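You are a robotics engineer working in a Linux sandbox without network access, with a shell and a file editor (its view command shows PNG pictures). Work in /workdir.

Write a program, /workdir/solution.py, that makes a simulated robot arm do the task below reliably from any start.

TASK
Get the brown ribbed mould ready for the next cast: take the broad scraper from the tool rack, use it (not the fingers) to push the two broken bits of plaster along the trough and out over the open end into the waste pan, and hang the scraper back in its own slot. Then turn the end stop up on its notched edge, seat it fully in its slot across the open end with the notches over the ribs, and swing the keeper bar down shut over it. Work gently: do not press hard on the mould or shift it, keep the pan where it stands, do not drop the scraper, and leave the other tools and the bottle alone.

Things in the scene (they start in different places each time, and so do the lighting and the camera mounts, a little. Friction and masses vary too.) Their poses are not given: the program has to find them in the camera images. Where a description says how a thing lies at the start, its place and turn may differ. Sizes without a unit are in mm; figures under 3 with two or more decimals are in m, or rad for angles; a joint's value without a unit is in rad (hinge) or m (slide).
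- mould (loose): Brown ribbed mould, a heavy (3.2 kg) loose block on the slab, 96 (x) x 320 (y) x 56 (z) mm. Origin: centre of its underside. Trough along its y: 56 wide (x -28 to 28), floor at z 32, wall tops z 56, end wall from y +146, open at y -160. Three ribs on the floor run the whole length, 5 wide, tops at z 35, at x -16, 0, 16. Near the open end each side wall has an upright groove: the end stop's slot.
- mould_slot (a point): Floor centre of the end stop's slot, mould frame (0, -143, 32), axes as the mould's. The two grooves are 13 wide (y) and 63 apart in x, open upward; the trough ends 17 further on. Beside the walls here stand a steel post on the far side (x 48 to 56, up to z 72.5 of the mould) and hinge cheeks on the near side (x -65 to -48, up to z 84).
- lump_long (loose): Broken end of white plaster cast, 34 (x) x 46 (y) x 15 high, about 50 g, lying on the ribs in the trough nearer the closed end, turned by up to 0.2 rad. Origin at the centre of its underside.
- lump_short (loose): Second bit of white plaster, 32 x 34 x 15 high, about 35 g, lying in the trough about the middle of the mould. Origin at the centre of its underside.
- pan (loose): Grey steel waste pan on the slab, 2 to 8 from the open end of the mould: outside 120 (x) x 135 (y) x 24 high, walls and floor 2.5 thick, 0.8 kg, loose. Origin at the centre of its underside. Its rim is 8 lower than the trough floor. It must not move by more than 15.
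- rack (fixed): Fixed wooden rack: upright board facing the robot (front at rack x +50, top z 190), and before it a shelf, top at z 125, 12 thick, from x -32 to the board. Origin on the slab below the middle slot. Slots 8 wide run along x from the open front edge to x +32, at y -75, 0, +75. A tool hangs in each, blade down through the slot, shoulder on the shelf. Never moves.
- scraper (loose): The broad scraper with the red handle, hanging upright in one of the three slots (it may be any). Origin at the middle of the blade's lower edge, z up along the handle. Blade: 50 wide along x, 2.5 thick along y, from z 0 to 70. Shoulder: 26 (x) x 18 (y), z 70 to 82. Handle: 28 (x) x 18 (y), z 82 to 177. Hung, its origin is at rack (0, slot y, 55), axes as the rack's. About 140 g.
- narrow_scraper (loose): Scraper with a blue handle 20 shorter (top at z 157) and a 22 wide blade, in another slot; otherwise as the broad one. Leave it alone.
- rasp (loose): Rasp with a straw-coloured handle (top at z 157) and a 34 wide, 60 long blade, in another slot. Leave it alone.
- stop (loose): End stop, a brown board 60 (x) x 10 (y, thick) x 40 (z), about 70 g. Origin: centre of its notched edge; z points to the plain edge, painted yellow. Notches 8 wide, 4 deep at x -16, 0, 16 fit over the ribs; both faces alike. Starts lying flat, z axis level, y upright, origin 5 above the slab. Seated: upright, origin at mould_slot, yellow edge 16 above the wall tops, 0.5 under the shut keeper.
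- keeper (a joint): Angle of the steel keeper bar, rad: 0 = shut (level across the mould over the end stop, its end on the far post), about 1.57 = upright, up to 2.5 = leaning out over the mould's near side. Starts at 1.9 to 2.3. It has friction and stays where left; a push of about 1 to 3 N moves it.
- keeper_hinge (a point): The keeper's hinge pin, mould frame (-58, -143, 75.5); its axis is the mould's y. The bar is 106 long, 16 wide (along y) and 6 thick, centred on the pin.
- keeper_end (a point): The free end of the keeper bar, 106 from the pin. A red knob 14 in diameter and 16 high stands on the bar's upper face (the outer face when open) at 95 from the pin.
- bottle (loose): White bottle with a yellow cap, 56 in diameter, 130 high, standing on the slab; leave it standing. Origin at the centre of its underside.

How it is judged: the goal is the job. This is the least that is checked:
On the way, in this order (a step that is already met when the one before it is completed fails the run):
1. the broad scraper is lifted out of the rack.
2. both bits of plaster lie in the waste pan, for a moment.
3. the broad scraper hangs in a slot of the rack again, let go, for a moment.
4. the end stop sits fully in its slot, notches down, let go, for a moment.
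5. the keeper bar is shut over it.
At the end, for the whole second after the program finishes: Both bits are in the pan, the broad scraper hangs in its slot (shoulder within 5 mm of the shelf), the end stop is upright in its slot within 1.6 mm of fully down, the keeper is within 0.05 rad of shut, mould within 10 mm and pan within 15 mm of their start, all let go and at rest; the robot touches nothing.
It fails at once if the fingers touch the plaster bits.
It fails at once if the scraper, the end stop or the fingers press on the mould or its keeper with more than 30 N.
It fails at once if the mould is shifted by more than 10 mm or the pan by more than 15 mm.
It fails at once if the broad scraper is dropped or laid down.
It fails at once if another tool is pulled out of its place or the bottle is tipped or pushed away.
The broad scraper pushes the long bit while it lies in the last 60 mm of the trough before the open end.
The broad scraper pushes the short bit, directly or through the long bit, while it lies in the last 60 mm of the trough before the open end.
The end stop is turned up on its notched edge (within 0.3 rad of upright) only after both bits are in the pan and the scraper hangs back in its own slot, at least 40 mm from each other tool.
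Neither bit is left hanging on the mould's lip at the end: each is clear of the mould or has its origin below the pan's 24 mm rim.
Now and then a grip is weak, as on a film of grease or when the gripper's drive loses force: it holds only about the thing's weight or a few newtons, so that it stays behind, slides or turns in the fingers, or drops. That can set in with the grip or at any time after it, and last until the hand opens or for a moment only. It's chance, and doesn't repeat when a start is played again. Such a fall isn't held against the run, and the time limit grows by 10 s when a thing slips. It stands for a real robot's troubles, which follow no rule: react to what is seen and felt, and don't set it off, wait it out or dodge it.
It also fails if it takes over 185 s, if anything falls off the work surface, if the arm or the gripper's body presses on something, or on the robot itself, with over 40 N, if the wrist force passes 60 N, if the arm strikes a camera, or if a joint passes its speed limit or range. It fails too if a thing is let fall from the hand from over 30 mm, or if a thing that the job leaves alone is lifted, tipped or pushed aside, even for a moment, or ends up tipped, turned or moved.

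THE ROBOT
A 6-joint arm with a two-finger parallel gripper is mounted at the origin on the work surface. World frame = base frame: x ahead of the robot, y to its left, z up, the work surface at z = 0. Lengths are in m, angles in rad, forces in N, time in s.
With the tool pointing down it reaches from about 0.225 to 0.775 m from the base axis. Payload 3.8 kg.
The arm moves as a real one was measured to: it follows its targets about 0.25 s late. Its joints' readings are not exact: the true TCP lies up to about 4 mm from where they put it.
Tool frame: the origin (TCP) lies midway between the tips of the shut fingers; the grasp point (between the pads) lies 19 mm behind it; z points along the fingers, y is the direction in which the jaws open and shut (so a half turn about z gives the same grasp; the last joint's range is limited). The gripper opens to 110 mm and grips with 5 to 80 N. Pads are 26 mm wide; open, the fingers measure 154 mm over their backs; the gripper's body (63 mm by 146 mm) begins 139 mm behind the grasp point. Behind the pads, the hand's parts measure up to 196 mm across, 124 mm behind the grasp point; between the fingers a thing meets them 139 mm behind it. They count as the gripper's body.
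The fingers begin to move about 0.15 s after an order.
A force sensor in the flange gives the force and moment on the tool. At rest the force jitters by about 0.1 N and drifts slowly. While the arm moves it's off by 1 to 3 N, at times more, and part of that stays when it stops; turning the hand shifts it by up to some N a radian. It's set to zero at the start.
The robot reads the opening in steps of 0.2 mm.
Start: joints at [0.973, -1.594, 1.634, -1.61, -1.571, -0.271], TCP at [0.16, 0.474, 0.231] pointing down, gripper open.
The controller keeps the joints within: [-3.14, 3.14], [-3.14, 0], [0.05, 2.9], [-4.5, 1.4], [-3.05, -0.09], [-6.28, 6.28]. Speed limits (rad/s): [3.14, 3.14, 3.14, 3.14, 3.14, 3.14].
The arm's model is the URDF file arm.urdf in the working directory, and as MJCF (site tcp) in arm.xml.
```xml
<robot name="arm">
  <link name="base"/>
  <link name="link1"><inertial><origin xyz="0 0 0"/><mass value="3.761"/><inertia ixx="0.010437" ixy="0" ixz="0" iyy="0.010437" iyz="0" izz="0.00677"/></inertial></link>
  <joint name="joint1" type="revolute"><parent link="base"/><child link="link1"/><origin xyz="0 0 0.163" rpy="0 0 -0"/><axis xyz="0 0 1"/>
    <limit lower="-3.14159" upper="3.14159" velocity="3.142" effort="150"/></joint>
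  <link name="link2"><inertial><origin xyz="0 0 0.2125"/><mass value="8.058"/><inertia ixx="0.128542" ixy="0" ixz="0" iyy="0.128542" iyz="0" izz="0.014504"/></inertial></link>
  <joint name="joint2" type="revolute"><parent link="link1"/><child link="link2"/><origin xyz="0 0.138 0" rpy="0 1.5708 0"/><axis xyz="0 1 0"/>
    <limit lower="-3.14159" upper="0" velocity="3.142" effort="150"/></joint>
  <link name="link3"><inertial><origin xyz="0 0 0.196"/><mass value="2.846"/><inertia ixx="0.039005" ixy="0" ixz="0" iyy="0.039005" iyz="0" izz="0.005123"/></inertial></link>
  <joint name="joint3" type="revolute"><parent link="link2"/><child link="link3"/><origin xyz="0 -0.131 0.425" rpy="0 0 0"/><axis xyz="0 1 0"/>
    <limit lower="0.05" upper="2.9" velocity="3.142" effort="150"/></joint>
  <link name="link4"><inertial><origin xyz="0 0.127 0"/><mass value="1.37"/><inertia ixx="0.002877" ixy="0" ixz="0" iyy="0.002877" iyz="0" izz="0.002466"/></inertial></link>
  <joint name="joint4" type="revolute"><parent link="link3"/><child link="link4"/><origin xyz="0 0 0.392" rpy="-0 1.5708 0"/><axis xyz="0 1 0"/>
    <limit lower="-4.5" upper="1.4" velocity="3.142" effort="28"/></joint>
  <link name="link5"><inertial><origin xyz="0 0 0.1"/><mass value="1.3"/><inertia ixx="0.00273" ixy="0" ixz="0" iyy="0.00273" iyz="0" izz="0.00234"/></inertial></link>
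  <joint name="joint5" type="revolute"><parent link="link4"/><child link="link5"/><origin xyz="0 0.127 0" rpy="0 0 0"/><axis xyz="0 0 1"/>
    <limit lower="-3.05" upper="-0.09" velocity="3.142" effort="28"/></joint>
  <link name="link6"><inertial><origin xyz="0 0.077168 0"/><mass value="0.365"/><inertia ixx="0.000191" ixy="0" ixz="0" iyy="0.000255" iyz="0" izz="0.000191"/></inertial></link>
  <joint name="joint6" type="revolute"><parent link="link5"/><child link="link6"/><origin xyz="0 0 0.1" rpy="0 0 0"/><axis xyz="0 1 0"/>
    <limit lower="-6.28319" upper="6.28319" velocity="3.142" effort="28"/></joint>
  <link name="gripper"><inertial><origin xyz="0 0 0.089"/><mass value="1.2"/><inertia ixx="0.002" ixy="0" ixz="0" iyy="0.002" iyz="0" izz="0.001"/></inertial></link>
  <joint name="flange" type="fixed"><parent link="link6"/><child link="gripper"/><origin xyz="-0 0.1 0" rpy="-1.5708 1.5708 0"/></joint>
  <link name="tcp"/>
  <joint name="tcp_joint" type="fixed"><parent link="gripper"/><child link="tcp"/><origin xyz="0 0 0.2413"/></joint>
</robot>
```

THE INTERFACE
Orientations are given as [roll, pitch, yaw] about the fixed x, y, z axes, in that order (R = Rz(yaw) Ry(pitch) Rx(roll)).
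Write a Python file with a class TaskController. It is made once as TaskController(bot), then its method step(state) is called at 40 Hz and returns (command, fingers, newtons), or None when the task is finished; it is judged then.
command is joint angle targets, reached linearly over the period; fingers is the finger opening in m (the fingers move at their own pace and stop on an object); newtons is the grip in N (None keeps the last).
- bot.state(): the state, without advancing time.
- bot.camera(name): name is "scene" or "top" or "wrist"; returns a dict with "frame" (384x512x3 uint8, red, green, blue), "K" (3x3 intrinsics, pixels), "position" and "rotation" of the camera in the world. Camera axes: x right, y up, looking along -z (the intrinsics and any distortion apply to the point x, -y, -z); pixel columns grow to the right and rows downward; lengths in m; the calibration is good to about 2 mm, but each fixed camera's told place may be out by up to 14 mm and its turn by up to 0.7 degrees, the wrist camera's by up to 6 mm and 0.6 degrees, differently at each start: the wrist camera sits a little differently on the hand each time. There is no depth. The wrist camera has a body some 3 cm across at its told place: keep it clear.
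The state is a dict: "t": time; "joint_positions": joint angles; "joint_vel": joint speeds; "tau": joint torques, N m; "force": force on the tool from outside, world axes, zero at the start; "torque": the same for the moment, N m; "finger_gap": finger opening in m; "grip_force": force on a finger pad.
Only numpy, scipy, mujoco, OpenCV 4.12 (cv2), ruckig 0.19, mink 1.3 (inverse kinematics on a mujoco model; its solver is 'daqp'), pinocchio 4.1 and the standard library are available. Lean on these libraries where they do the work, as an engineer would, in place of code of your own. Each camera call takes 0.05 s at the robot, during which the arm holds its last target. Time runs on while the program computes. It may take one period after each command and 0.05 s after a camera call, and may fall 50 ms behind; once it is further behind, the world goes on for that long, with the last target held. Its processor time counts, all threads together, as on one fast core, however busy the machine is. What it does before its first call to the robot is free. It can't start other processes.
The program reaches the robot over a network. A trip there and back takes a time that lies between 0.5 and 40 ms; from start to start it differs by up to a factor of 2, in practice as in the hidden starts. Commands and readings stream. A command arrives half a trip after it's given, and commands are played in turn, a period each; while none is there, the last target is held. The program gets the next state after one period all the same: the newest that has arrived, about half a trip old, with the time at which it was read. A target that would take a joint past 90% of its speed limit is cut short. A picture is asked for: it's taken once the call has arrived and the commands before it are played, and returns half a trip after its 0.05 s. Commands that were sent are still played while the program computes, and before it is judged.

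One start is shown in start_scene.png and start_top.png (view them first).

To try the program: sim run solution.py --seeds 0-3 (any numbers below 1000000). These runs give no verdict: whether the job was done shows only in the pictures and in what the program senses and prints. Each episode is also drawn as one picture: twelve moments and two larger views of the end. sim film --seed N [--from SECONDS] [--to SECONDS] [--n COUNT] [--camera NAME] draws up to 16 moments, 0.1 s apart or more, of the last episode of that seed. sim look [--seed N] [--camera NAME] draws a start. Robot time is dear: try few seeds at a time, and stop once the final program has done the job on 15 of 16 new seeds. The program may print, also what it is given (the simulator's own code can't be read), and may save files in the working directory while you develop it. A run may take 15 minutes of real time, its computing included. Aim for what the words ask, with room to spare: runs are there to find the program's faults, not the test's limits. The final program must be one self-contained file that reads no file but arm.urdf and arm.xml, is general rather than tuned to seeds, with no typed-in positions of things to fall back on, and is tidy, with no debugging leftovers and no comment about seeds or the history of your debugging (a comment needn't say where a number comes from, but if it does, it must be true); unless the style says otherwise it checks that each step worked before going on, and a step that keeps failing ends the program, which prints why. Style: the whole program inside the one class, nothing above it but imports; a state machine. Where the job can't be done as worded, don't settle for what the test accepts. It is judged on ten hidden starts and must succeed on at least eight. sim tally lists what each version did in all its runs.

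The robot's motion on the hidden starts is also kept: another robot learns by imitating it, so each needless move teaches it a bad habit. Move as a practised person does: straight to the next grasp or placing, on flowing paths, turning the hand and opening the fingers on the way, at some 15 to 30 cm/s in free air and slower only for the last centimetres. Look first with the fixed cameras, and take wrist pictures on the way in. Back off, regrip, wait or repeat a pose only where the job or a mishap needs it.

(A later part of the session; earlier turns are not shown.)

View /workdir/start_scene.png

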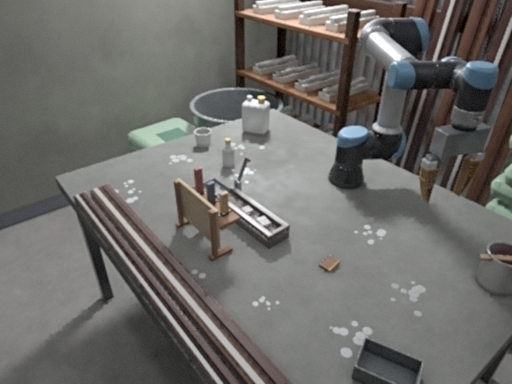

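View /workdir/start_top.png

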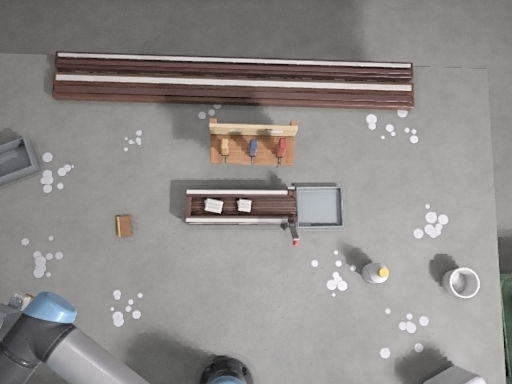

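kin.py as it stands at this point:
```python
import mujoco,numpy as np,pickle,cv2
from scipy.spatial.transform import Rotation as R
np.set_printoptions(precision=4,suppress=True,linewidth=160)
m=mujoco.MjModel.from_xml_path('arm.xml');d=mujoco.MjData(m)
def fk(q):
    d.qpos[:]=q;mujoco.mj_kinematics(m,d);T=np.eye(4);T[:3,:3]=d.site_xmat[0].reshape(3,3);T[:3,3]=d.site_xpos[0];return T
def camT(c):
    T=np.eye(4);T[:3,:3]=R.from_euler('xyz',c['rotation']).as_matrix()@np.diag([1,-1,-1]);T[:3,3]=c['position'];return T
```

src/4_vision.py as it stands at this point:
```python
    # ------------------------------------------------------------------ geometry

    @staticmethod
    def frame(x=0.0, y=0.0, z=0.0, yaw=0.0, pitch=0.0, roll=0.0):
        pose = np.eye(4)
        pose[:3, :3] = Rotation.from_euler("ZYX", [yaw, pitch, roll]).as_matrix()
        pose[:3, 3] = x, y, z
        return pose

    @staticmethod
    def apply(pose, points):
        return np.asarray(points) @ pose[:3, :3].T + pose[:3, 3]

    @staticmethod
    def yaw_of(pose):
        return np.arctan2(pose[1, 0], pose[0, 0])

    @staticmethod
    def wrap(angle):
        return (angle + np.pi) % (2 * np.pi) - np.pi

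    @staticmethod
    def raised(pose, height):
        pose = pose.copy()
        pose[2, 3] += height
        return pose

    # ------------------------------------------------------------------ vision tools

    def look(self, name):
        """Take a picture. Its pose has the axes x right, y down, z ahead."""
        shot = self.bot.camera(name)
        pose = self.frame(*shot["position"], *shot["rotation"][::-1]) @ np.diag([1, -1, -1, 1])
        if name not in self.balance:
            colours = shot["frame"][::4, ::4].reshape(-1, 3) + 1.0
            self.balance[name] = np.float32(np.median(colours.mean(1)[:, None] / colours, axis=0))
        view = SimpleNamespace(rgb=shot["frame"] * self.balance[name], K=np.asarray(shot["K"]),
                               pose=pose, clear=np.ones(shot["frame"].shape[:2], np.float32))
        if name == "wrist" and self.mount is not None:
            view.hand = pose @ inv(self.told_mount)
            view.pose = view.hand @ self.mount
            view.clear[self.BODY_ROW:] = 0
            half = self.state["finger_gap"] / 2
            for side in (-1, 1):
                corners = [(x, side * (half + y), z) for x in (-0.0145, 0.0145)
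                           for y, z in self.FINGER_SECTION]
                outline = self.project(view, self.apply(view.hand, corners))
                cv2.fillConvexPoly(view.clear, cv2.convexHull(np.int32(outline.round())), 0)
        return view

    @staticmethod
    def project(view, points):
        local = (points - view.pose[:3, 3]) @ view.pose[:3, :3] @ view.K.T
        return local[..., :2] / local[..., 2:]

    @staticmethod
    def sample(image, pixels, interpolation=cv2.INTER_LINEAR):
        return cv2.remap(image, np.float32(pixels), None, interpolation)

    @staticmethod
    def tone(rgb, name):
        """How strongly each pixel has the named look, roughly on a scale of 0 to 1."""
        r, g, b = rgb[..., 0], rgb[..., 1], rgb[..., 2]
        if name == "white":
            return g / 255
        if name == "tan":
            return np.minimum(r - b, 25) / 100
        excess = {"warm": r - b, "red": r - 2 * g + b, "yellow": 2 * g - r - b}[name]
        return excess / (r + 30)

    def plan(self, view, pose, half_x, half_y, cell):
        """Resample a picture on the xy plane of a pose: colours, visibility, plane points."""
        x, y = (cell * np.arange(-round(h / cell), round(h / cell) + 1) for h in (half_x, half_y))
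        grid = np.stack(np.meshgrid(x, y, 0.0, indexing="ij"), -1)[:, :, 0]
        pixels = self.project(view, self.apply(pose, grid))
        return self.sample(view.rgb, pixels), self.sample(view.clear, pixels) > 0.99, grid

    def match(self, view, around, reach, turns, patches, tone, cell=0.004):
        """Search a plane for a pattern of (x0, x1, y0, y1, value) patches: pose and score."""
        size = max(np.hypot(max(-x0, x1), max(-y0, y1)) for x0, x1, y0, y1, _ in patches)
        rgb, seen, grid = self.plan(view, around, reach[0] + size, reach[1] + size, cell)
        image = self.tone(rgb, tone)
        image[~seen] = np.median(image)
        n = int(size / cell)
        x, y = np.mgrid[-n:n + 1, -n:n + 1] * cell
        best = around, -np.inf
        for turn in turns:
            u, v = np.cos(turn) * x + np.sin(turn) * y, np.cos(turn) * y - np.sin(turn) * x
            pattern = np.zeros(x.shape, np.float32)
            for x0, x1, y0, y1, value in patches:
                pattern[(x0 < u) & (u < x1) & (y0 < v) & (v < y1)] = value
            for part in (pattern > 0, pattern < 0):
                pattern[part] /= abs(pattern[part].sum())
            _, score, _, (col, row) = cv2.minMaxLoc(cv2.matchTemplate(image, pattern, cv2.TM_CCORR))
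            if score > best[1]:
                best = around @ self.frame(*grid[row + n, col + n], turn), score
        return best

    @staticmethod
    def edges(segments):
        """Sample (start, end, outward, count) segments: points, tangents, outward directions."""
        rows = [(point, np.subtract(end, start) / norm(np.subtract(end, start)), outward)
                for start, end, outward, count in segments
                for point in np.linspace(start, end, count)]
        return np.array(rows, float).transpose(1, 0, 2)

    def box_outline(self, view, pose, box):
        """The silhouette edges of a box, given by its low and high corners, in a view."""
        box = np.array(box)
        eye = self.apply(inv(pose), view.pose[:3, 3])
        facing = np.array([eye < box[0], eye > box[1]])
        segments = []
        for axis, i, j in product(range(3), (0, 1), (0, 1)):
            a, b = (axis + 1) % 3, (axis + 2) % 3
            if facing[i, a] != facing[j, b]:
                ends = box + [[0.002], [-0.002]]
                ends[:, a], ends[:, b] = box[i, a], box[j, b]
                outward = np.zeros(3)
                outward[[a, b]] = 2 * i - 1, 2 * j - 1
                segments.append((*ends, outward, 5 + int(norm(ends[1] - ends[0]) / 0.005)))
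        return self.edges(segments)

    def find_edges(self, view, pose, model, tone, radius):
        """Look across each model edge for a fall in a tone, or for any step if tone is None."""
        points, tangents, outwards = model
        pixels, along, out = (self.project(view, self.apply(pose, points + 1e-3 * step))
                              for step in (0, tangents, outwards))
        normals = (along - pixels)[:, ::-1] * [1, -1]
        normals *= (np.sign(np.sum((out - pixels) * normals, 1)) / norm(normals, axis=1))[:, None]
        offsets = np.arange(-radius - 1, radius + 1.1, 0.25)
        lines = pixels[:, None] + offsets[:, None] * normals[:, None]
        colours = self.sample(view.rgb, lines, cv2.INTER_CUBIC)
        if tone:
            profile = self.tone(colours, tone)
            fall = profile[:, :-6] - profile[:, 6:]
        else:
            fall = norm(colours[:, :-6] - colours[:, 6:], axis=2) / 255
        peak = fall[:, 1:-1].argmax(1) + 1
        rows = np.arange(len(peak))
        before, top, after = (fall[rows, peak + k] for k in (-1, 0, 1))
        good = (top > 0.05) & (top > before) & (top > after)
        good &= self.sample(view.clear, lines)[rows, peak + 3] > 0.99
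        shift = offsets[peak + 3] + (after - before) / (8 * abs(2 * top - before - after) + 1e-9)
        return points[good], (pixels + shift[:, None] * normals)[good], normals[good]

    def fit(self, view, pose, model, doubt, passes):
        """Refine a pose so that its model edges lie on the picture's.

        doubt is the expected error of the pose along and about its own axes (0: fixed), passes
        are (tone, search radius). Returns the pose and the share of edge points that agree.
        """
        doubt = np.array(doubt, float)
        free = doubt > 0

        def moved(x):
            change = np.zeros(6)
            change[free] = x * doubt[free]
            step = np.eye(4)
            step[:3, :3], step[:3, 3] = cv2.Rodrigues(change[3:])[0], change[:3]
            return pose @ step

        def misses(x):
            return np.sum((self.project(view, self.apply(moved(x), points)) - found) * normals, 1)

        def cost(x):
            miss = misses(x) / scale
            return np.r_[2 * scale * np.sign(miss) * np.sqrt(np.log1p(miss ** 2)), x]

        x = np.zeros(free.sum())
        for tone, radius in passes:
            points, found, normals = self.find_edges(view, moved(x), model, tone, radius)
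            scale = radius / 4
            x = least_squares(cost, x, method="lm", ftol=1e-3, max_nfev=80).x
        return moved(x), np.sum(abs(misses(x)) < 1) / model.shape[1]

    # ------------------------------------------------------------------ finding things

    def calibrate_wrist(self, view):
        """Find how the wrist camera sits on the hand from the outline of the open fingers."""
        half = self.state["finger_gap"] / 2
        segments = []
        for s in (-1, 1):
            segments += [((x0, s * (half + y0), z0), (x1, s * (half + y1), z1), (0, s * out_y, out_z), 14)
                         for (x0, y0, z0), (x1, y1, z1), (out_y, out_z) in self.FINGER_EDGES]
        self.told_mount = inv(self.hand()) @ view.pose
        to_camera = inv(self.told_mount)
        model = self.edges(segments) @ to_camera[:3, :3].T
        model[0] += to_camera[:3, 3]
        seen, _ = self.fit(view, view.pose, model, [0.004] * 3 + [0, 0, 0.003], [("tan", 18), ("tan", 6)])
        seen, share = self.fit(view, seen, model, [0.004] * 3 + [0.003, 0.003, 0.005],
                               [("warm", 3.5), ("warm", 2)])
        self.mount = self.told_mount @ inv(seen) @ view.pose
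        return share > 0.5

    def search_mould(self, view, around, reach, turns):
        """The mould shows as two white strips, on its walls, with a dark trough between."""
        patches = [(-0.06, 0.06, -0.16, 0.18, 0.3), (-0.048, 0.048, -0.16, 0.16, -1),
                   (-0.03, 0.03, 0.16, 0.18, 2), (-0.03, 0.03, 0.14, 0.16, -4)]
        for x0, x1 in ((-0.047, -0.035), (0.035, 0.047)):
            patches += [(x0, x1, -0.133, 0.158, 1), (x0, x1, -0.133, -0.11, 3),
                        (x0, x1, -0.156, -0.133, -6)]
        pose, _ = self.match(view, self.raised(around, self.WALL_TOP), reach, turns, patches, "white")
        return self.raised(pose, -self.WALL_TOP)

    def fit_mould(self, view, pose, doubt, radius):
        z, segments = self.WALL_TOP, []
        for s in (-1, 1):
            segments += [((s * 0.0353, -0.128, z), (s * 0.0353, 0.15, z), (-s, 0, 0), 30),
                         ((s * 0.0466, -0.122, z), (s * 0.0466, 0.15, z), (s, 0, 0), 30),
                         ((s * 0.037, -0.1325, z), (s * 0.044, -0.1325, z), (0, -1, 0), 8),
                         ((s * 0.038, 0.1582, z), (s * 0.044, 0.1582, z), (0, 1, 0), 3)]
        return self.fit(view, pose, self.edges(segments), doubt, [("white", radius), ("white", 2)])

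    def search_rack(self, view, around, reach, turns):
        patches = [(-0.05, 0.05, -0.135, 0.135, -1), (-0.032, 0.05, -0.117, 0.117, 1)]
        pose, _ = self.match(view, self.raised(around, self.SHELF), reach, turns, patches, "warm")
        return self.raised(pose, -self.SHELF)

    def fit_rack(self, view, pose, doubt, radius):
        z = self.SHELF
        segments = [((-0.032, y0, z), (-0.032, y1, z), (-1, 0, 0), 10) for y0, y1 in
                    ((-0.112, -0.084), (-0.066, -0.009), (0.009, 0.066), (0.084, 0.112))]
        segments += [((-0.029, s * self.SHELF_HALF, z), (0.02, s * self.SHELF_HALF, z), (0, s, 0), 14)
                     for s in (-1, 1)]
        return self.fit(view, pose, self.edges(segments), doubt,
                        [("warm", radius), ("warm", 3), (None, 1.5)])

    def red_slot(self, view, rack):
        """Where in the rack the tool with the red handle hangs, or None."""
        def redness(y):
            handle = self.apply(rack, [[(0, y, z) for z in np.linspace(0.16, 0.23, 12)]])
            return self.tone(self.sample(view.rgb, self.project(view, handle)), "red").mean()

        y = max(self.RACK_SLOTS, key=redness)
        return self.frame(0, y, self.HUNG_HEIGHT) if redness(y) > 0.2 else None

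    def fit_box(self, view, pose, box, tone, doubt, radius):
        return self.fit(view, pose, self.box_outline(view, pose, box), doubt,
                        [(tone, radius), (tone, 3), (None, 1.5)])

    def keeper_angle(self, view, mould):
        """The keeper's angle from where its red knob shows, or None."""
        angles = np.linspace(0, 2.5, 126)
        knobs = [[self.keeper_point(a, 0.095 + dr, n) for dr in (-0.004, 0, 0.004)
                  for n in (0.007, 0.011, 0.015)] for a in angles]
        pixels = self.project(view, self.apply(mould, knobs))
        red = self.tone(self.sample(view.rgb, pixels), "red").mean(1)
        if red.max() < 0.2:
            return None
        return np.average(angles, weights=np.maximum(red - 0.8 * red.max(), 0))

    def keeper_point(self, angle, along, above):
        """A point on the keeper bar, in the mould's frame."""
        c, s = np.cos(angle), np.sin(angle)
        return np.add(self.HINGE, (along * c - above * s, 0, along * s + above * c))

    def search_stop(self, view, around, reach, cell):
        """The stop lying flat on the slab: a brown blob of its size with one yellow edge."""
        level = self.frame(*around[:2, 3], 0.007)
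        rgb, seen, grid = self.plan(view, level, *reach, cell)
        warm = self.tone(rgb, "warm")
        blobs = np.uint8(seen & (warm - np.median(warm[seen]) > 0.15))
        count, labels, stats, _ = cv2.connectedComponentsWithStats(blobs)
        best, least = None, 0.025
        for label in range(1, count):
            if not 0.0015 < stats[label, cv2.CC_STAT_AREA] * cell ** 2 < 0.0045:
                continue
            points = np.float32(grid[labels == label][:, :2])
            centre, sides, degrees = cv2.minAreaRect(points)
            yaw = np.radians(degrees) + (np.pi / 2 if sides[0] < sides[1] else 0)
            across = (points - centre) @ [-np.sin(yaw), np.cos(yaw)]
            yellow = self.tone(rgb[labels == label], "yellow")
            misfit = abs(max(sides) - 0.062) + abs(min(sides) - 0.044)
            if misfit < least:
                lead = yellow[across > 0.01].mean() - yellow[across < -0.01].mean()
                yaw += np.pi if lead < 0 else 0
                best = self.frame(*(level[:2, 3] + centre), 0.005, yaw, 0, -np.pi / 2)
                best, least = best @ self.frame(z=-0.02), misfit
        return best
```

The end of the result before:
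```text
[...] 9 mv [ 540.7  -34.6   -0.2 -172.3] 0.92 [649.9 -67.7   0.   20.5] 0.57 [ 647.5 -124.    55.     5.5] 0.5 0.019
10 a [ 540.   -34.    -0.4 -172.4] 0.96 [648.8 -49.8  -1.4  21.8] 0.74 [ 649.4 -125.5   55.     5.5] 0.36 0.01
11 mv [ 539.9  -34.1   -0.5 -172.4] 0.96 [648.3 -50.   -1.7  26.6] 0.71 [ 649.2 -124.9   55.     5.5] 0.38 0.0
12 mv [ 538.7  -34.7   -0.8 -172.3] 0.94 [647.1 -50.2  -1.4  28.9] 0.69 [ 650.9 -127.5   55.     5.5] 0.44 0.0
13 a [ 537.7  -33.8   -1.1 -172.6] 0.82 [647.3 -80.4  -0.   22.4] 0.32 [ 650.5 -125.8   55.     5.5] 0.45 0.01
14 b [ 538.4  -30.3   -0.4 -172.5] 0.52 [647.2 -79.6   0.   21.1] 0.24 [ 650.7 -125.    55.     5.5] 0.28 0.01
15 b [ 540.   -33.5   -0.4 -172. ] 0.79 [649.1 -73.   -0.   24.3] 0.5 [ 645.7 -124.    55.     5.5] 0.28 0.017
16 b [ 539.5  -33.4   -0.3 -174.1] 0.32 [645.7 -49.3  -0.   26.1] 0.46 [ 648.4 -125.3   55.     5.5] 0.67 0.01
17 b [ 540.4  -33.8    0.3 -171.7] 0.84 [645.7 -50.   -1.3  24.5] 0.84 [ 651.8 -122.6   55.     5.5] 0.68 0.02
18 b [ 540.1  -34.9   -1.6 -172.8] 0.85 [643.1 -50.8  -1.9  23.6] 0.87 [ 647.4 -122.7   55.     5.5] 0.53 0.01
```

```bash
cd /workdir; cat > src/0_head.py <<'E'
from collections import Counter, deque
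from itertools import product
from types import SimpleNamespace

import cv2
import mink
import mujoco
import numpy as np
import ruckig
from numpy.linalg import inv, norm
from scipy.optimize import least_squares
from scipy.spatial.transform import Rotation


class TaskController:
    """Scrapes the plaster out of the mould, seats the end stop and shuts the keeper.

    A state machine: each state is a generator that yields once a control period and returns the
    next state, or None to end. Poses are 4x4 matrices, lengths are in m.
    """

    # The mould, in its own frame.
    WALL_TOP = 0.056
    RIB_TOP = 0.035
    END_WALL = 0.146
    OPEN_END = -0.16
    SLOT = (0.0, -0.143, 0.032)
    HINGE = (-0.058, -0.143, 0.0755)
    # The rack, in its own frame.
    SHELF = 0.125
    SHELF_HALF = 0.1167
    RACK_SLOTS = (-0.075, 0.0, 0.075)
    HUNG_HEIGHT = 0.055
    # Boxes (low and high corner) in the frames of the scraper and the end stop.
    HANDLE = ((-0.014, -0.009, 0.082), (0.014, 0.009, 0.177))
    STOP = ((-0.03, -0.005, 0.0), (0.03, 0.005, 0.04))

    # The hand, in the tool frame, with y counted outward from a pad. At DOWN it points down with
    # its camera on the robot's side.
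    DOWN = np.diag([1.0, -1.0, -1.0, 1.0])
    PAD_HALF = 0.0124
    FINGER_SECTION = ((-0.001, 0.002), (0.004, 0.002), (0.028, -0.06), (0.044, -0.125), (-0.001, -0.125))
    FINGER_EDGES = (((-0.011, 0.00025, 0), (0.011, 0.00025, 0), (-1, 0)),
                    ((0.0128, 0.0007, -0.006), (0.0128, 0.0007, -0.09), (-1, 0)),
                    ((-0.0117, 0.004, -0.005), (-0.0117, 0.019, -0.04), (1, 0)),
                    ((-0.0138, 0.016, -0.1206), (-0.0138, 0.028, -0.1206), (0, -1)),
                    ((-0.011, 0.0136, -0.1206), (-0.006, 0.0136, -0.1206), (1, 0)))
    BODY_ROW = 325  # The gripper's body may hide the wrist picture below this row.

    PERIOD = 0.025
    FAST = 0.28
    SCRAPER_GRASP = 0.115  # Height of the fingertips above the blade's edge.
    STOP_GRASP = 0.027  # Height of the fingertips above the upright stop's notched edge.
    MAX_TRIES = 4

    def __init__(self, bot):
        cv2.setNumThreads(1)
        self.bot = bot
        model = mujoco.MjModel.from_xml_path("arm.xml")
        self.ordered = mink.Configuration(model)
        self.measured = mink.Configuration(model)
        self.tcp_task = mink.FrameTask("tcp", "site", position_cost=1.0, orientation_cost=0.3)
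        self.timing = ruckig.Ruckig(1)
        self.state = None
        self.forces = deque(maxlen=24)
        self.goal = None  # Where the hand's motion ends: x, y, z, yaw, pitch, roll.
        self.legs = []  # The straight moves under way, which overlap to round the corners.
        self.opening, self.squeeze = 0.11, 30.0
        self.balance = {}
        self.told_mount = self.mount = None
        self.twist = 0.0  # How far the last joint truly stands from its reading.
        self.sightings = []
        self.mould = self.rack = self.berth = self.stop = self.keeper = None
        self.held = None  # Pose of the held thing in the tool frame.
        self.slab = 0.0  # Height of the slab beside the stop, as the arm feels it.
        self.setbacks = Counter()
        self.running = self.survey()

    def step(self, state):
        self.state = state
        self.forces.append(state["force"])
        while True:
            try:
                next(self.running)
                return self.advance(), self.opening, self.squeeze
            except StopIteration as end:
                if end.value is None:
                    return None
                self.running = end.value()

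    def retry(self, state, why):
        """Go to a state that mends a setback, unless that setback keeps coming."""
        self.setbacks[why] += 1
        if self.setbacks[why] >= self.MAX_TRIES:
            return self.give_up(why)
        print(f"{self.state['t']:.1f} s: {why}; trying again")
        return state

    def give_up(self, why):
        print(f"{self.state['t']:.1f} s: giving up: {why}")

E
cat > src/1_states.py <<'E'
    # ------------------------------------------------------------------ states

    def survey(self):
        """Find everything roughly in the top picture and calibrate the wrist camera."""
        self.ordered.update(self.state["joint_positions"])
        self.goal = self.coordinates(self.hand())
        self.mount = None
        calibrated = self.calibrate_wrist(self.look("wrist"))
        top, ahead, flat = self.look("top"), self.frame(x=0.5), [0.01, 0.01, 0, 0, 0, 0.05]
        mould = self.search_mould(top, ahead, (0.2, 0.3), np.linspace(-0.6, 0.6, 25))
        self.mould, mould_share = self.fit_mould(top, mould, flat, 4)
        rack = self.search_rack(top, ahead, (0.3, 0.4), np.linspace(-0.3, 0.3, 7))
        self.rack, rack_share = self.fit_rack(top, rack, flat, 4)
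        self.berth = self.red_slot(top, self.rack)
        self.keeper = self.keeper_angle(top, self.mould)
        self.stop = self.search_stop(top, ahead, (0.3, 0.6), 0.003)
        found = {"fingers": calibrated, "mould": mould_share > 0.6, "rack": rack_share > 0.3,
                 "scraper": self.berth is not None, "keeper": self.keeper is not None,
                 "end stop": self.stop is not None}
        yield
        for name, seen in found.items():
            if not seen:
                return self.retry(self.survey, f"cannot see the {name}")
        return self.reach_rack

    def reach_rack(self):
        """On the way to the scraper, the mould shows how far out the top camera is."""
        above = self.frame(z=0.207) @ self.DOWN
        goal = self.rack @ self.berth @ above
        self.opening = 0.05
        self.turn_first(goal)
        yield from self.move(goal, blend=0.12)
        view = self.look("wrist")
        rough = self.mould
        self.mould = self.search_mould(view, rough, (0.045, 0.045), [0.0])
        if not self.sight_mould(view, 6):
            return self.give_up("the wrist camera does not find the mould")
        for pose in (self.rack, self.stop):
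            pose[:3, 3] += self.mould[:3, 3] - rough[:3, 3]
        yield from self.move(self.rack @ self.berth @ above, blend=0.001)
        return self.take_scraper

    def take_scraper(self):
        view = self.look("wrist")
        self.sight_mould(view)
        self.rack[2, 3] = self.mould[2, 3]
        self.rack, _ = self.fit_rack(view, self.rack, [0.004, 0.004, 0, 0, 0, 0.02], 7)
        self.hung, share = self.fit_box(view, self.rack @ self.berth, self.HANDLE, "red",
                                        [0.003, 0.003, 0, 0, 0, 0], 7)
        if share < 0.25:
            return self.give_up("the scraper is not in its slot")
        self.plaster = self.plaster_in_trough(view)
        yield from self.move(self.hung @ self.frame(z=self.SCRAPER_GRASP) @ self.DOWN, 0.2)
        yield from self.settle(0.003)
        yield from self.grip(0.018, 50.0)
        self.held = inv(self.hand()) @ self.hung
        self.look("wrist")
        yield from self.carry(self.hung @ self.frame(x=-0.008, z=0.085), 0.2, blend=0.015)
        return self.push_bits

    def push_bits(self):
        behind = min(self.plaster.max() + 0.014, (self.plaster.max() + self.END_WALL) / 2)
        depth = self.RIB_TOP + 0.004
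        over = self.mould @ self.frame(0, behind, self.SHELF + 0.012)
        yield from self.carry(self.before_rack(over), blend=0.03)
        yield from self.carry(over, blend=0.02)
        yield from self.carry(self.mould @ self.frame(0, behind, self.WALL_TOP + 0.012), blend=0.02)
        self.sight_mould(self.look("wrist"))
        yield from self.carry(self.mould @ self.frame(0, behind, self.WALL_TOP + 0.01), blend=0.004)
        if (yield from self.feel(self.holding(self.mould @ self.frame(0, behind, depth)), 0.03, 5.0, 0.003)):
            return self.give_up("the blade does not enter the trough")
        for end, rest in ((-0.03, 0.04), (self.OPEN_END - 0.03, 0.008)):
            if (yield from self.feel(self.holding(self.mould @ self.frame(0, end, depth)), 0.1, 7.0, rest)):
                return self.give_up("the blade jams")
            self.sight_mould(self.look("wrist"))
        yield from self.carry(self.mould @ self.frame(0, end, self.SHELF + 0.015), blend=0.03)
        self.look("wrist")
        return self.hang_scraper

    def hang_scraper(self):
        yield from self.carry(self.before_rack(self.target() @ self.held), blend=0.03)
        yield from self.carry(self.hung @ self.frame(x=-0.008, z=0.082), blend=0.003)
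        self.look("wrist")
        if (yield from self.feel(self.holding(self.hung @ self.frame(x=-0.008, z=0.062)), 0.04, 6.0, 0.008)):
            return self.give_up("the blade misses its slot")
        yield from self.carry(self.raised(self.hung, 0.005), 0.15, blend=0.002)
        yield from self.feel(self.holding(self.raised(self.hung, -0.003)), 0.012, 2.5)
        yield from self.release(0.045)
        yield from self.move(self.hung @ self.frame(z=0.215) @ self.DOWN, blend=0.02)
        return self.pick_stop

    def pick_stop(self):
        def grasp(height):
            yaw = self.yaw_of(self.stop) + np.pi / 2
            x, y, _ = self.apply(self.stop, (0, 0, 0.018))
            return self.frame(x, y, self.slab + corner + height, yaw, np.pi / 4) @ self.DOWN

        corner = self.PAD_HALF * np.sin(np.pi / 4)
        self.slab = self.mould[2, 3]
        self.launch(grasp(0.2))
        yield from self.wait(0.5)
        self.look("wrist")
        self.opening = 0.085
        yield from self.travel(0.12)
        yield from self.move(grasp(0.03), blend=0.02)
        view = self.look("wrist")
        stop = self.search_stop(view, self.stop, (0.08, 0.08), 0.002)
        if stop is None:
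            return self.give_up("lost the stop")
        self.stop, share = self.fit_box(view, self.raised(stop, self.slab), self.STOP, "warm",
                                        [0.004, 0, 0.004, 0, 0.05, 0], 5)
        yield from self.move(grasp(0.006), 0.1, blend=0.001)
        if not (yield from self.feel(grasp(-0.006), 0.012, 2.0)):
            return self.give_up("no slab")
        self.slab = self.hand()[2, 3] - corner + 0.0007
        self.stop[2, 3] = self.slab + 0.005
        self.launch(grasp(0.001))
        yield from self.grip(0.06, 30.0)
        self.held = inv(self.hand()) @ self.stop
        self.look("wrist")
        return self.stand_stop

    def stand_stop(self):
        x, y, _ = self.hand()[:3, 3]
        self.stop = self.frame(x, y, self.slab, min(self.yaw_of(self.stop), self.yaw_of(self.rack) - 0.2))
        yield from self.move(self.raised(self.target(), 0.025), 0.15, blend=0.018)
        yield from self.carry(self.raised(self.stop, 0.012), blend=0.01)
        self.look("wrist")
        yield from self.carry(self.raised(self.stop, 0.004), blend=0.001)
        if not (yield from self.feel(self.holding(self.raised(self.stop, -0.005)), 0.012, 2.0)):
            return self.give_up("no slab")
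        yield from self.release(0.09)
        return self.regrip_stop

    def regrip_stop(self):
        grasp = self.frame(z=self.STOP_GRASP) @ self.DOWN
        yield from self.move(self.stop @ grasp, blend=0.002)
        view = self.look("wrist")
        self.stop, share = self.fit_box(view, self.stop, self.STOP, "warm", [0.004, 0.004, 0, 0, 0, 0.05], 6)
        self.opening = 0.04
        yield from self.move(self.stop @ grasp)
        yield from self.settle(0.002)
        yield from self.grip(0.01, 20.0)
        self.held = inv(self.hand()) @ self.stop
        self.look("wrist")
        return self.seat_stop

    def seat_stop(self):
        def seat(height):
            return self.raised(self.mould @ self.frame(*self.SLOT), height)

        yield from self.carry(self.raised(self.stop, 0.09), blend=0.04)
        yield from self.carry(seat(0.05), blend=0.02)
        yield from self.carry(seat(0.034), blend=0.002)
        view = self.look("wrist")
        self.sight_mould(view)
        yield from self.carry(seat(0.029), blend=0.001)
        touched = yield from self.feel(self.holding(seat(-0.003)), 0.015, 3.0)
        print("seat", touched, (inv(seat(0)) @ self.hand() @ self.held)[:3, 3])
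        self.look("wrist")
        yield from self.release(0.03)
        return self.shut_keeper

    def shut_keeper(self):
        def tips(x, z, aside=0.0):
            return self.mould @ self.frame(x - self.PAD_HALF, self.HINGE[1] + aside, z) @ self.DOWN

        knob_x, _, knob_z = self.keeper_point(self.keeper, 0.102, 0.019)
        yield from self.move(self.raised(self.target(), 0.04), blend=0.015)
        self.launch(tips(-0.01, knob_z - 0.02, 0.06))
        yield from self.travel(0.03)
        self.look("wrist")
        self.opening = 0.0
        yield from self.move(tips(knob_x - 0.02, knob_z - 0.02, 0.06), blend=0.025)
        yield from self.move(tips(knob_x - 0.015, knob_z - 0.02), blend=0.004)
        for angle in (1.5, 1.1, 0.7, 0.35, 0.07):
            x, _, z = self.keeper_point(angle, 0.07, 0.003)
            yield from self.move(tips(x, z), 0.1, blend=0.012)
        yield from self.travel(0.001)
        x, _, z = self.keeper_point(0, 0.07, 0.003)
        touched = yield from self.feel(tips(x, z - 0.003), 0.008, 4.0)
        print("keeper", touched, (inv(self.mould) @ self.hand())[:3, 3])
        yield from self.move(tips(x, z + 0.06))
        yield from self.settle(0.003)
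        print(self.keeper_angle(self.look("wrist"), self.mould))

    def before_rack(self, other):
        """A way point for the scraper, in front of its slot and clear of the other tools."""
        aside = np.clip(self.apply(inv(self.hung), other[:3, 3])[1], -0.015, 0.015)
        return self.hung @ self.frame(-0.06, aside, 0.085)

E
cat > src/3_motion.py <<'E'
    # ------------------------------------------------------------------ motion

    def hand(self):
        """Where the hand is, by the joints' readings."""
        self.measured.update(self.state["joint_positions"] + np.eye(6)[5] * self.twist)
        return self.measured.get_transform_frame_to_world("tcp", "site").as_matrix()

    def target(self):
        return self.frame(*self.goal) @ self.DOWN

    def holding(self, pose):
        """The pose of the hand that puts the held thing at a pose."""
        return pose @ inv(self.held)

    def coordinates(self, pose):
        """A hand pose as x, y, z, yaw, pitch, roll, with a yaw that suits the last joint's range."""
        yaw, pitch, roll = Rotation.from_matrix((pose @ self.DOWN)[:3, :3]).as_euler("ZYX")
        if self.goal is not None:
            yaw = self.goal[3] + self.wrap(yaw - self.goal[3])
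            if yaw - np.arctan2(pose[1, 3], pose[0, 3]) > 2.2:
                yaw -= 2 * np.pi
        return np.r_[pose[:3, 3], yaw, pitch, roll]

    @staticmethod
    def length(change):
        """The size of a change of coordinates, a turn counting as the way the wrist goes."""
        return max(norm(change[:3]), 0.19 * norm(change[3:]))

    def remaining(self):
        return sum((leg.change * (1 - leg.profile.at_time(leg.time)[0][0]) for leg in self.legs),
                   np.zeros(6))

    def advance(self):
        """The joint targets for the next period."""
        for leg in self.legs:
            leg.time += self.PERIOD
        self.legs = [leg for leg in self.legs if leg.time < leg.profile.duration]
        pose = self.frame(*(self.goal - self.remaining())) @ self.DOWN
        self.tcp_task.set_target(mink.SE3.from_matrix(pose))
        for _ in range(2):
            change = mink.solve_ik(self.ordered, [self.tcp_task], 1.0, "daqp", damping=1e-6)
            self.ordered.integrate_inplace(change, 1.0)
        return self.ordered.q - np.eye(6)[5] * self.twist

    def launch(self, pose, speed=FAST):
        """Start a jerk-limited straight move from the last goal, on top of those under way."""
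        change = self.coordinates(pose) - self.goal
        size = max(self.length(change), 1e-4)
        limits, profile = ruckig.InputParameter(1), ruckig.Trajectory(1)
        limits.current_position, limits.target_position = [0.0], [1.0]
        limits.max_velocity, limits.max_acceleration = [speed / size], [0.9 / size]
        limits.max_jerk = [7.0 / size]
        self.timing.calculate(limits, profile)
        self.legs.append(SimpleNamespace(change=change, profile=profile, time=0.0))
        self.goal = self.goal + change

    def turn_first(self, pose):
        """Start turning the hand to a pose's bearing, so that the turn is over before it arrives."""
        turned = pose.copy()
        turned[:3, 3] = self.goal[:3]
        self.launch(turned)

    def travel(self, blend=0.0):
        while self.length(self.remaining()) > blend:
            yield

    def move(self, pose, speed=FAST, blend=0.0):
        """Move the hand; return with a length of blend still to go, for the next move to join."""
        self.launch(pose, speed)
        yield from self.travel(blend)

    def carry(self, pose, speed=FAST, blend=0.0):
        yield from self.move(self.holding(pose), speed, blend)

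    def arrived(self, within):
        still = not self.legs and norm(self.state["joint_vel"]) < 0.006
        return still or self.length(self.coordinates(self.hand()) - self.goal) < within

    def settle(self, within):
        while not self.arrived(within):
            yield

    def wait(self, seconds):
        for _ in range(round(seconds / self.PERIOD)):
            yield

    def feel(self, pose, speed, newtons, within=0.001):
        """Move until the force against the motion jumps by newtons; True if it did."""
        way = pose[:3, 3] - self.goal[:3]
        self.launch(pose, speed)
        while not self.arrived(within):
            yield
            against = np.array(self.forces) @ (-way / norm(way))
            if against[-2:].min() - np.median(against[:-6]) > newtons:
                self.legs = []
                self.goal[:3] = self.hand()[:3, 3]
                return True
        return False

    def grip(self, width, newtons):
        """Shut the fingers, slowly for the last millimetres; True if they stop at the width."""
        self.squeeze = newtons
        for self.opening in np.linspace(width + 0.008, width - 0.004, 10):
            yield
        self.opening = 0.0
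        yield from self.wait(0.3)
        return abs(self.state["finger_gap"] - width) < 0.003

    def release(self, opening):
        """Open the fingers, slowly at first so that the thing stays as it stands."""
        gap = self.state["finger_gap"]
        for self.opening in np.linspace(gap - 0.002, gap + 0.006, 10):
            yield
        self.opening = opening
        yield from self.wait(0.15)

E
cat >> src/4_vision.py <<'E'

    def sight_mould(self, view, radius=4):
        """Update the mould's pose from a wrist picture.

        An error in the last joint's reading swings the mould about the fingertips, so sightings
        from different places also tell that error.
        """
        mould, share = self.fit_mould(view, self.mould, [0.004, 0.004, 0.002, 0, 0, 0.02], radius)
        if share < 0.25:
            return False
        tips = view.hand[:3, 3]
        arm = mould[:3, 3] - tips
        across = mould[:3, 0]
        self.sightings.append((mould[:3, 3] + self.twist * np.cross([0, 0, 1], arm), np.cross([0, 0, 1], arm)))
        place, swing = (np.array(self.sightings) @ across).T
        swing -= swing.mean()
        twist = swing @ place / (swing @ swing + 0.04 ** 2)
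        change = self.frame(*tips, self.twist - twist) @ self.frame(*-tips)
        self.mould, view.pose, view.hand = change @ mould, change @ view.pose, change @ view.hand
        self.twist = twist
        return True

    def plaster_in_trough(self, view):
        """The places along the trough at which something white lies."""
        rgb, seen, grid = self.plan(view, self.raised(self.mould, 0.05), 0.014, 0.156, 0.002)
        white = seen & (rgb[..., 2] > 1.05 * np.median(view.rgb[:190:4, ::4, 2]))
        along = grid[0, :, 1]
        return along[(white.sum(0) >= 3) & (along < self.END_WALL - 0.004)]
E
cat > wrap.py <<'E'

import pickle, time, traceback, hashlib
Base=TaskController
class TaskController(Base):
    def __init__(s,bot):
        s.L=[];s.P=[];s.F=[];super().__init__(bot)
    def look(s,name):
        v=super().look(name)
        s.P.append(dict(name=name,t=s.state['t'],st=s.running.__name__,rgb=v.rgb,K=v.K,pose=v.pose,hand=getattr(v,'hand',None),clear=v.clear,state=s.state,
           att={k:(None if getattr(s,k,None) is None else np.array(getattr(s,k))) for k in('mould','rack','berth','hung','stop','held','slab','twist','mount','told_mount','keeper','scraper')}))
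        return v
    def fit(s,view,pose,model,doubt,passes):
        r=super().fit(view,pose,model,doubt,passes);s.F.append((len(s.P)-1,r[0].copy(),r[1],s.project(view,s.apply(r[0],model[0])),passes[0][0]));return r
    def step(s,st):
        try: r=super().step(st)
        except Exception: print(traceback.format_exc());r=None
        s.L.append((st,s.running.__name__,s.goal-s.remaining(),s.opening))
        if r is None or len(s.L)%10==0:
            if not hasattr(s,'f'):
                s.tag='%d'%(time.time()*1e4%1e9);print('LOG',s.tag);s.f=open(f'data/run_{s.tag}.pkl','wb');s.n=[0,0,0]
            for p in s.P[s.n[1]:]: p['rgb']=cv2.convertScaleAbs(p['rgb']);p['clear']=p['clear']>0
            pickle.dump((s.L[s.n[0]:],s.P[s.n[1]:],s.F[s.n[2]:]),s.f);s.f.flush();s.n=[len(s.L),len(s.P),len(s.F)]
        return r
E
cat > go.sh <<'E'
cd /workdir; cat src/*.py > solution.py; cat solution.py wrap.py $2 > dev.py
sim run dev.py --seeds $1 > out.txt; cat out.txt >> all.txt
python - <<'P'
import re,os
for l in open('out.txt'):
    m=re.match(r'seed (\d+):',l)
    if m: s=m[1]
    m=re.search(r'LOG (\d+)',l)
    if m: os.rename(f'data/run_{m[1]}.pkl',f'data/r{s}.pkl')
    elif 'printed:' not in l: print(l.rstrip().replace('(forces smoothed over 0.04 s; joint_speed as a share of its limit)',''))
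P
E
cat > show.py <<'E'
from kin import *
import sys
from types import SimpleNamespace as NS
def load(s):
    L=[];P=[];F=[];f=open(f'data/r{s}.pkl','rb')
    while True:
        try: a,b,c=pickle.load(f)
        except Exception: return L,P,F
        L+=a;P+=b;F+=c
def ctl(p):
    import glob;g={};exec(''.join(open(f).read() for f in sorted(glob.glob('src/*.py'))),g);c=g['TaskController'](None);c.__dict__.update({k:(v if v is None else v.copy()) for k,v in p['att'].items()});c.state=p['state']
    return c,NS(rgb=np.float32(p['rgb']),K=p['K'],pose=p['pose'],hand=p['hand'],clear=np.float32(p['clear']))
p6=lambda T:np.r_[T[:3,3]*1e3,R.from_matrix(T[:3,:3]).as_euler('ZYX')*1e3].round(1)
def grid(ims,n=4):
    ims=ims+[ims[0]*0]*(-len(ims)%n);cv2.imwrite('m.png',np.vstack([np.hstack(ims[i:i+n]) for i in range(0,len(ims),n)]))
if __name__=='__main__':
    L,P,F=load(sys.argv[1]);ims=[];a=int(sys.argv[2]) if len(sys.argv)>2 else 2;b=int(sys.argv[3]) if len(sys.argv)>3 else 99
    for i,p in list(enumerate(P))[a:b]:
        im=p['rgb'][...,::-1].copy();cv2.putText(im,f"{i} {p['t']:.1f} {p['st']}",(5,378),0,.55,(0,255,255),1)
        for j,T,sh,uv,tone in F:
            if j==i:
                print(i,p['st'],tone,p6(T),round(sh,2),'twist %.4f'%p['att']['twist'])
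                for u in uv.round().astype(int):
                    if 0<=u[0]<512 and 0<=u[1]<384: im[u[1],u[0]]=(0,255,0)
        ims.append(im)
    grid(ims)
E
bash go.sh 2; python show.py 2
```

View /workdir/m.png

```text
seed 2: ran (40.74 s)
  peaks : {'wrist_N': 18.5, 'joint_speed': 0.68}
    seat True [ 0.00013428  0.00033485 -0.00095505]
    keeper True [-0.00041096 -0.14306673  0.07759109]
    None
seed 2 drawn, picture: /workdir/pics/film_28_2.png
1 run
2 reach_rack white [ 543.4  -34.4   -0.5 -172.2    0.     0. ] 0.92 twist 0.0000
3 take_scraper white [ 541.1  -35.4   -0.7 -171.7    0.     0. ] 0.99 twist 0.0000
3 take_scraper warm [648.4 -52.1  -0.7   5.    0.    0. ] 0.74 twist 0.0000
3 take_scraper red [ 649.6 -129.4   54.3    5.     0.     0. ] 0.29 twist 0.0000
5 push_bits white [ 543.7  -33.8   -0.7 -172.3    0.     0. ] 0.93 twist 0.0159
6 push_bits white [ 541.9  -33.9   -0.1 -172.     0.     0. ] 0.83 twist 0.0220
7 push_bits white [ 538.7  -33.2   -0.2 -172.3    0.     0. ] 0.68 twist 0.0231
11 pick_stop warm [  397.    310.2     4.8   642.9     0.  -1570.8] 0.69 twist 0.0354
14 regrip_stop warm [ 387.1  324.2   -0.8 -178.5    0.     0. ] 0.68 twist 0.0354
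16 seat_stop white [ 539.6  -33.6   -0.2 -172.1    0.     0. ] 0.62 twist 0.0354
```

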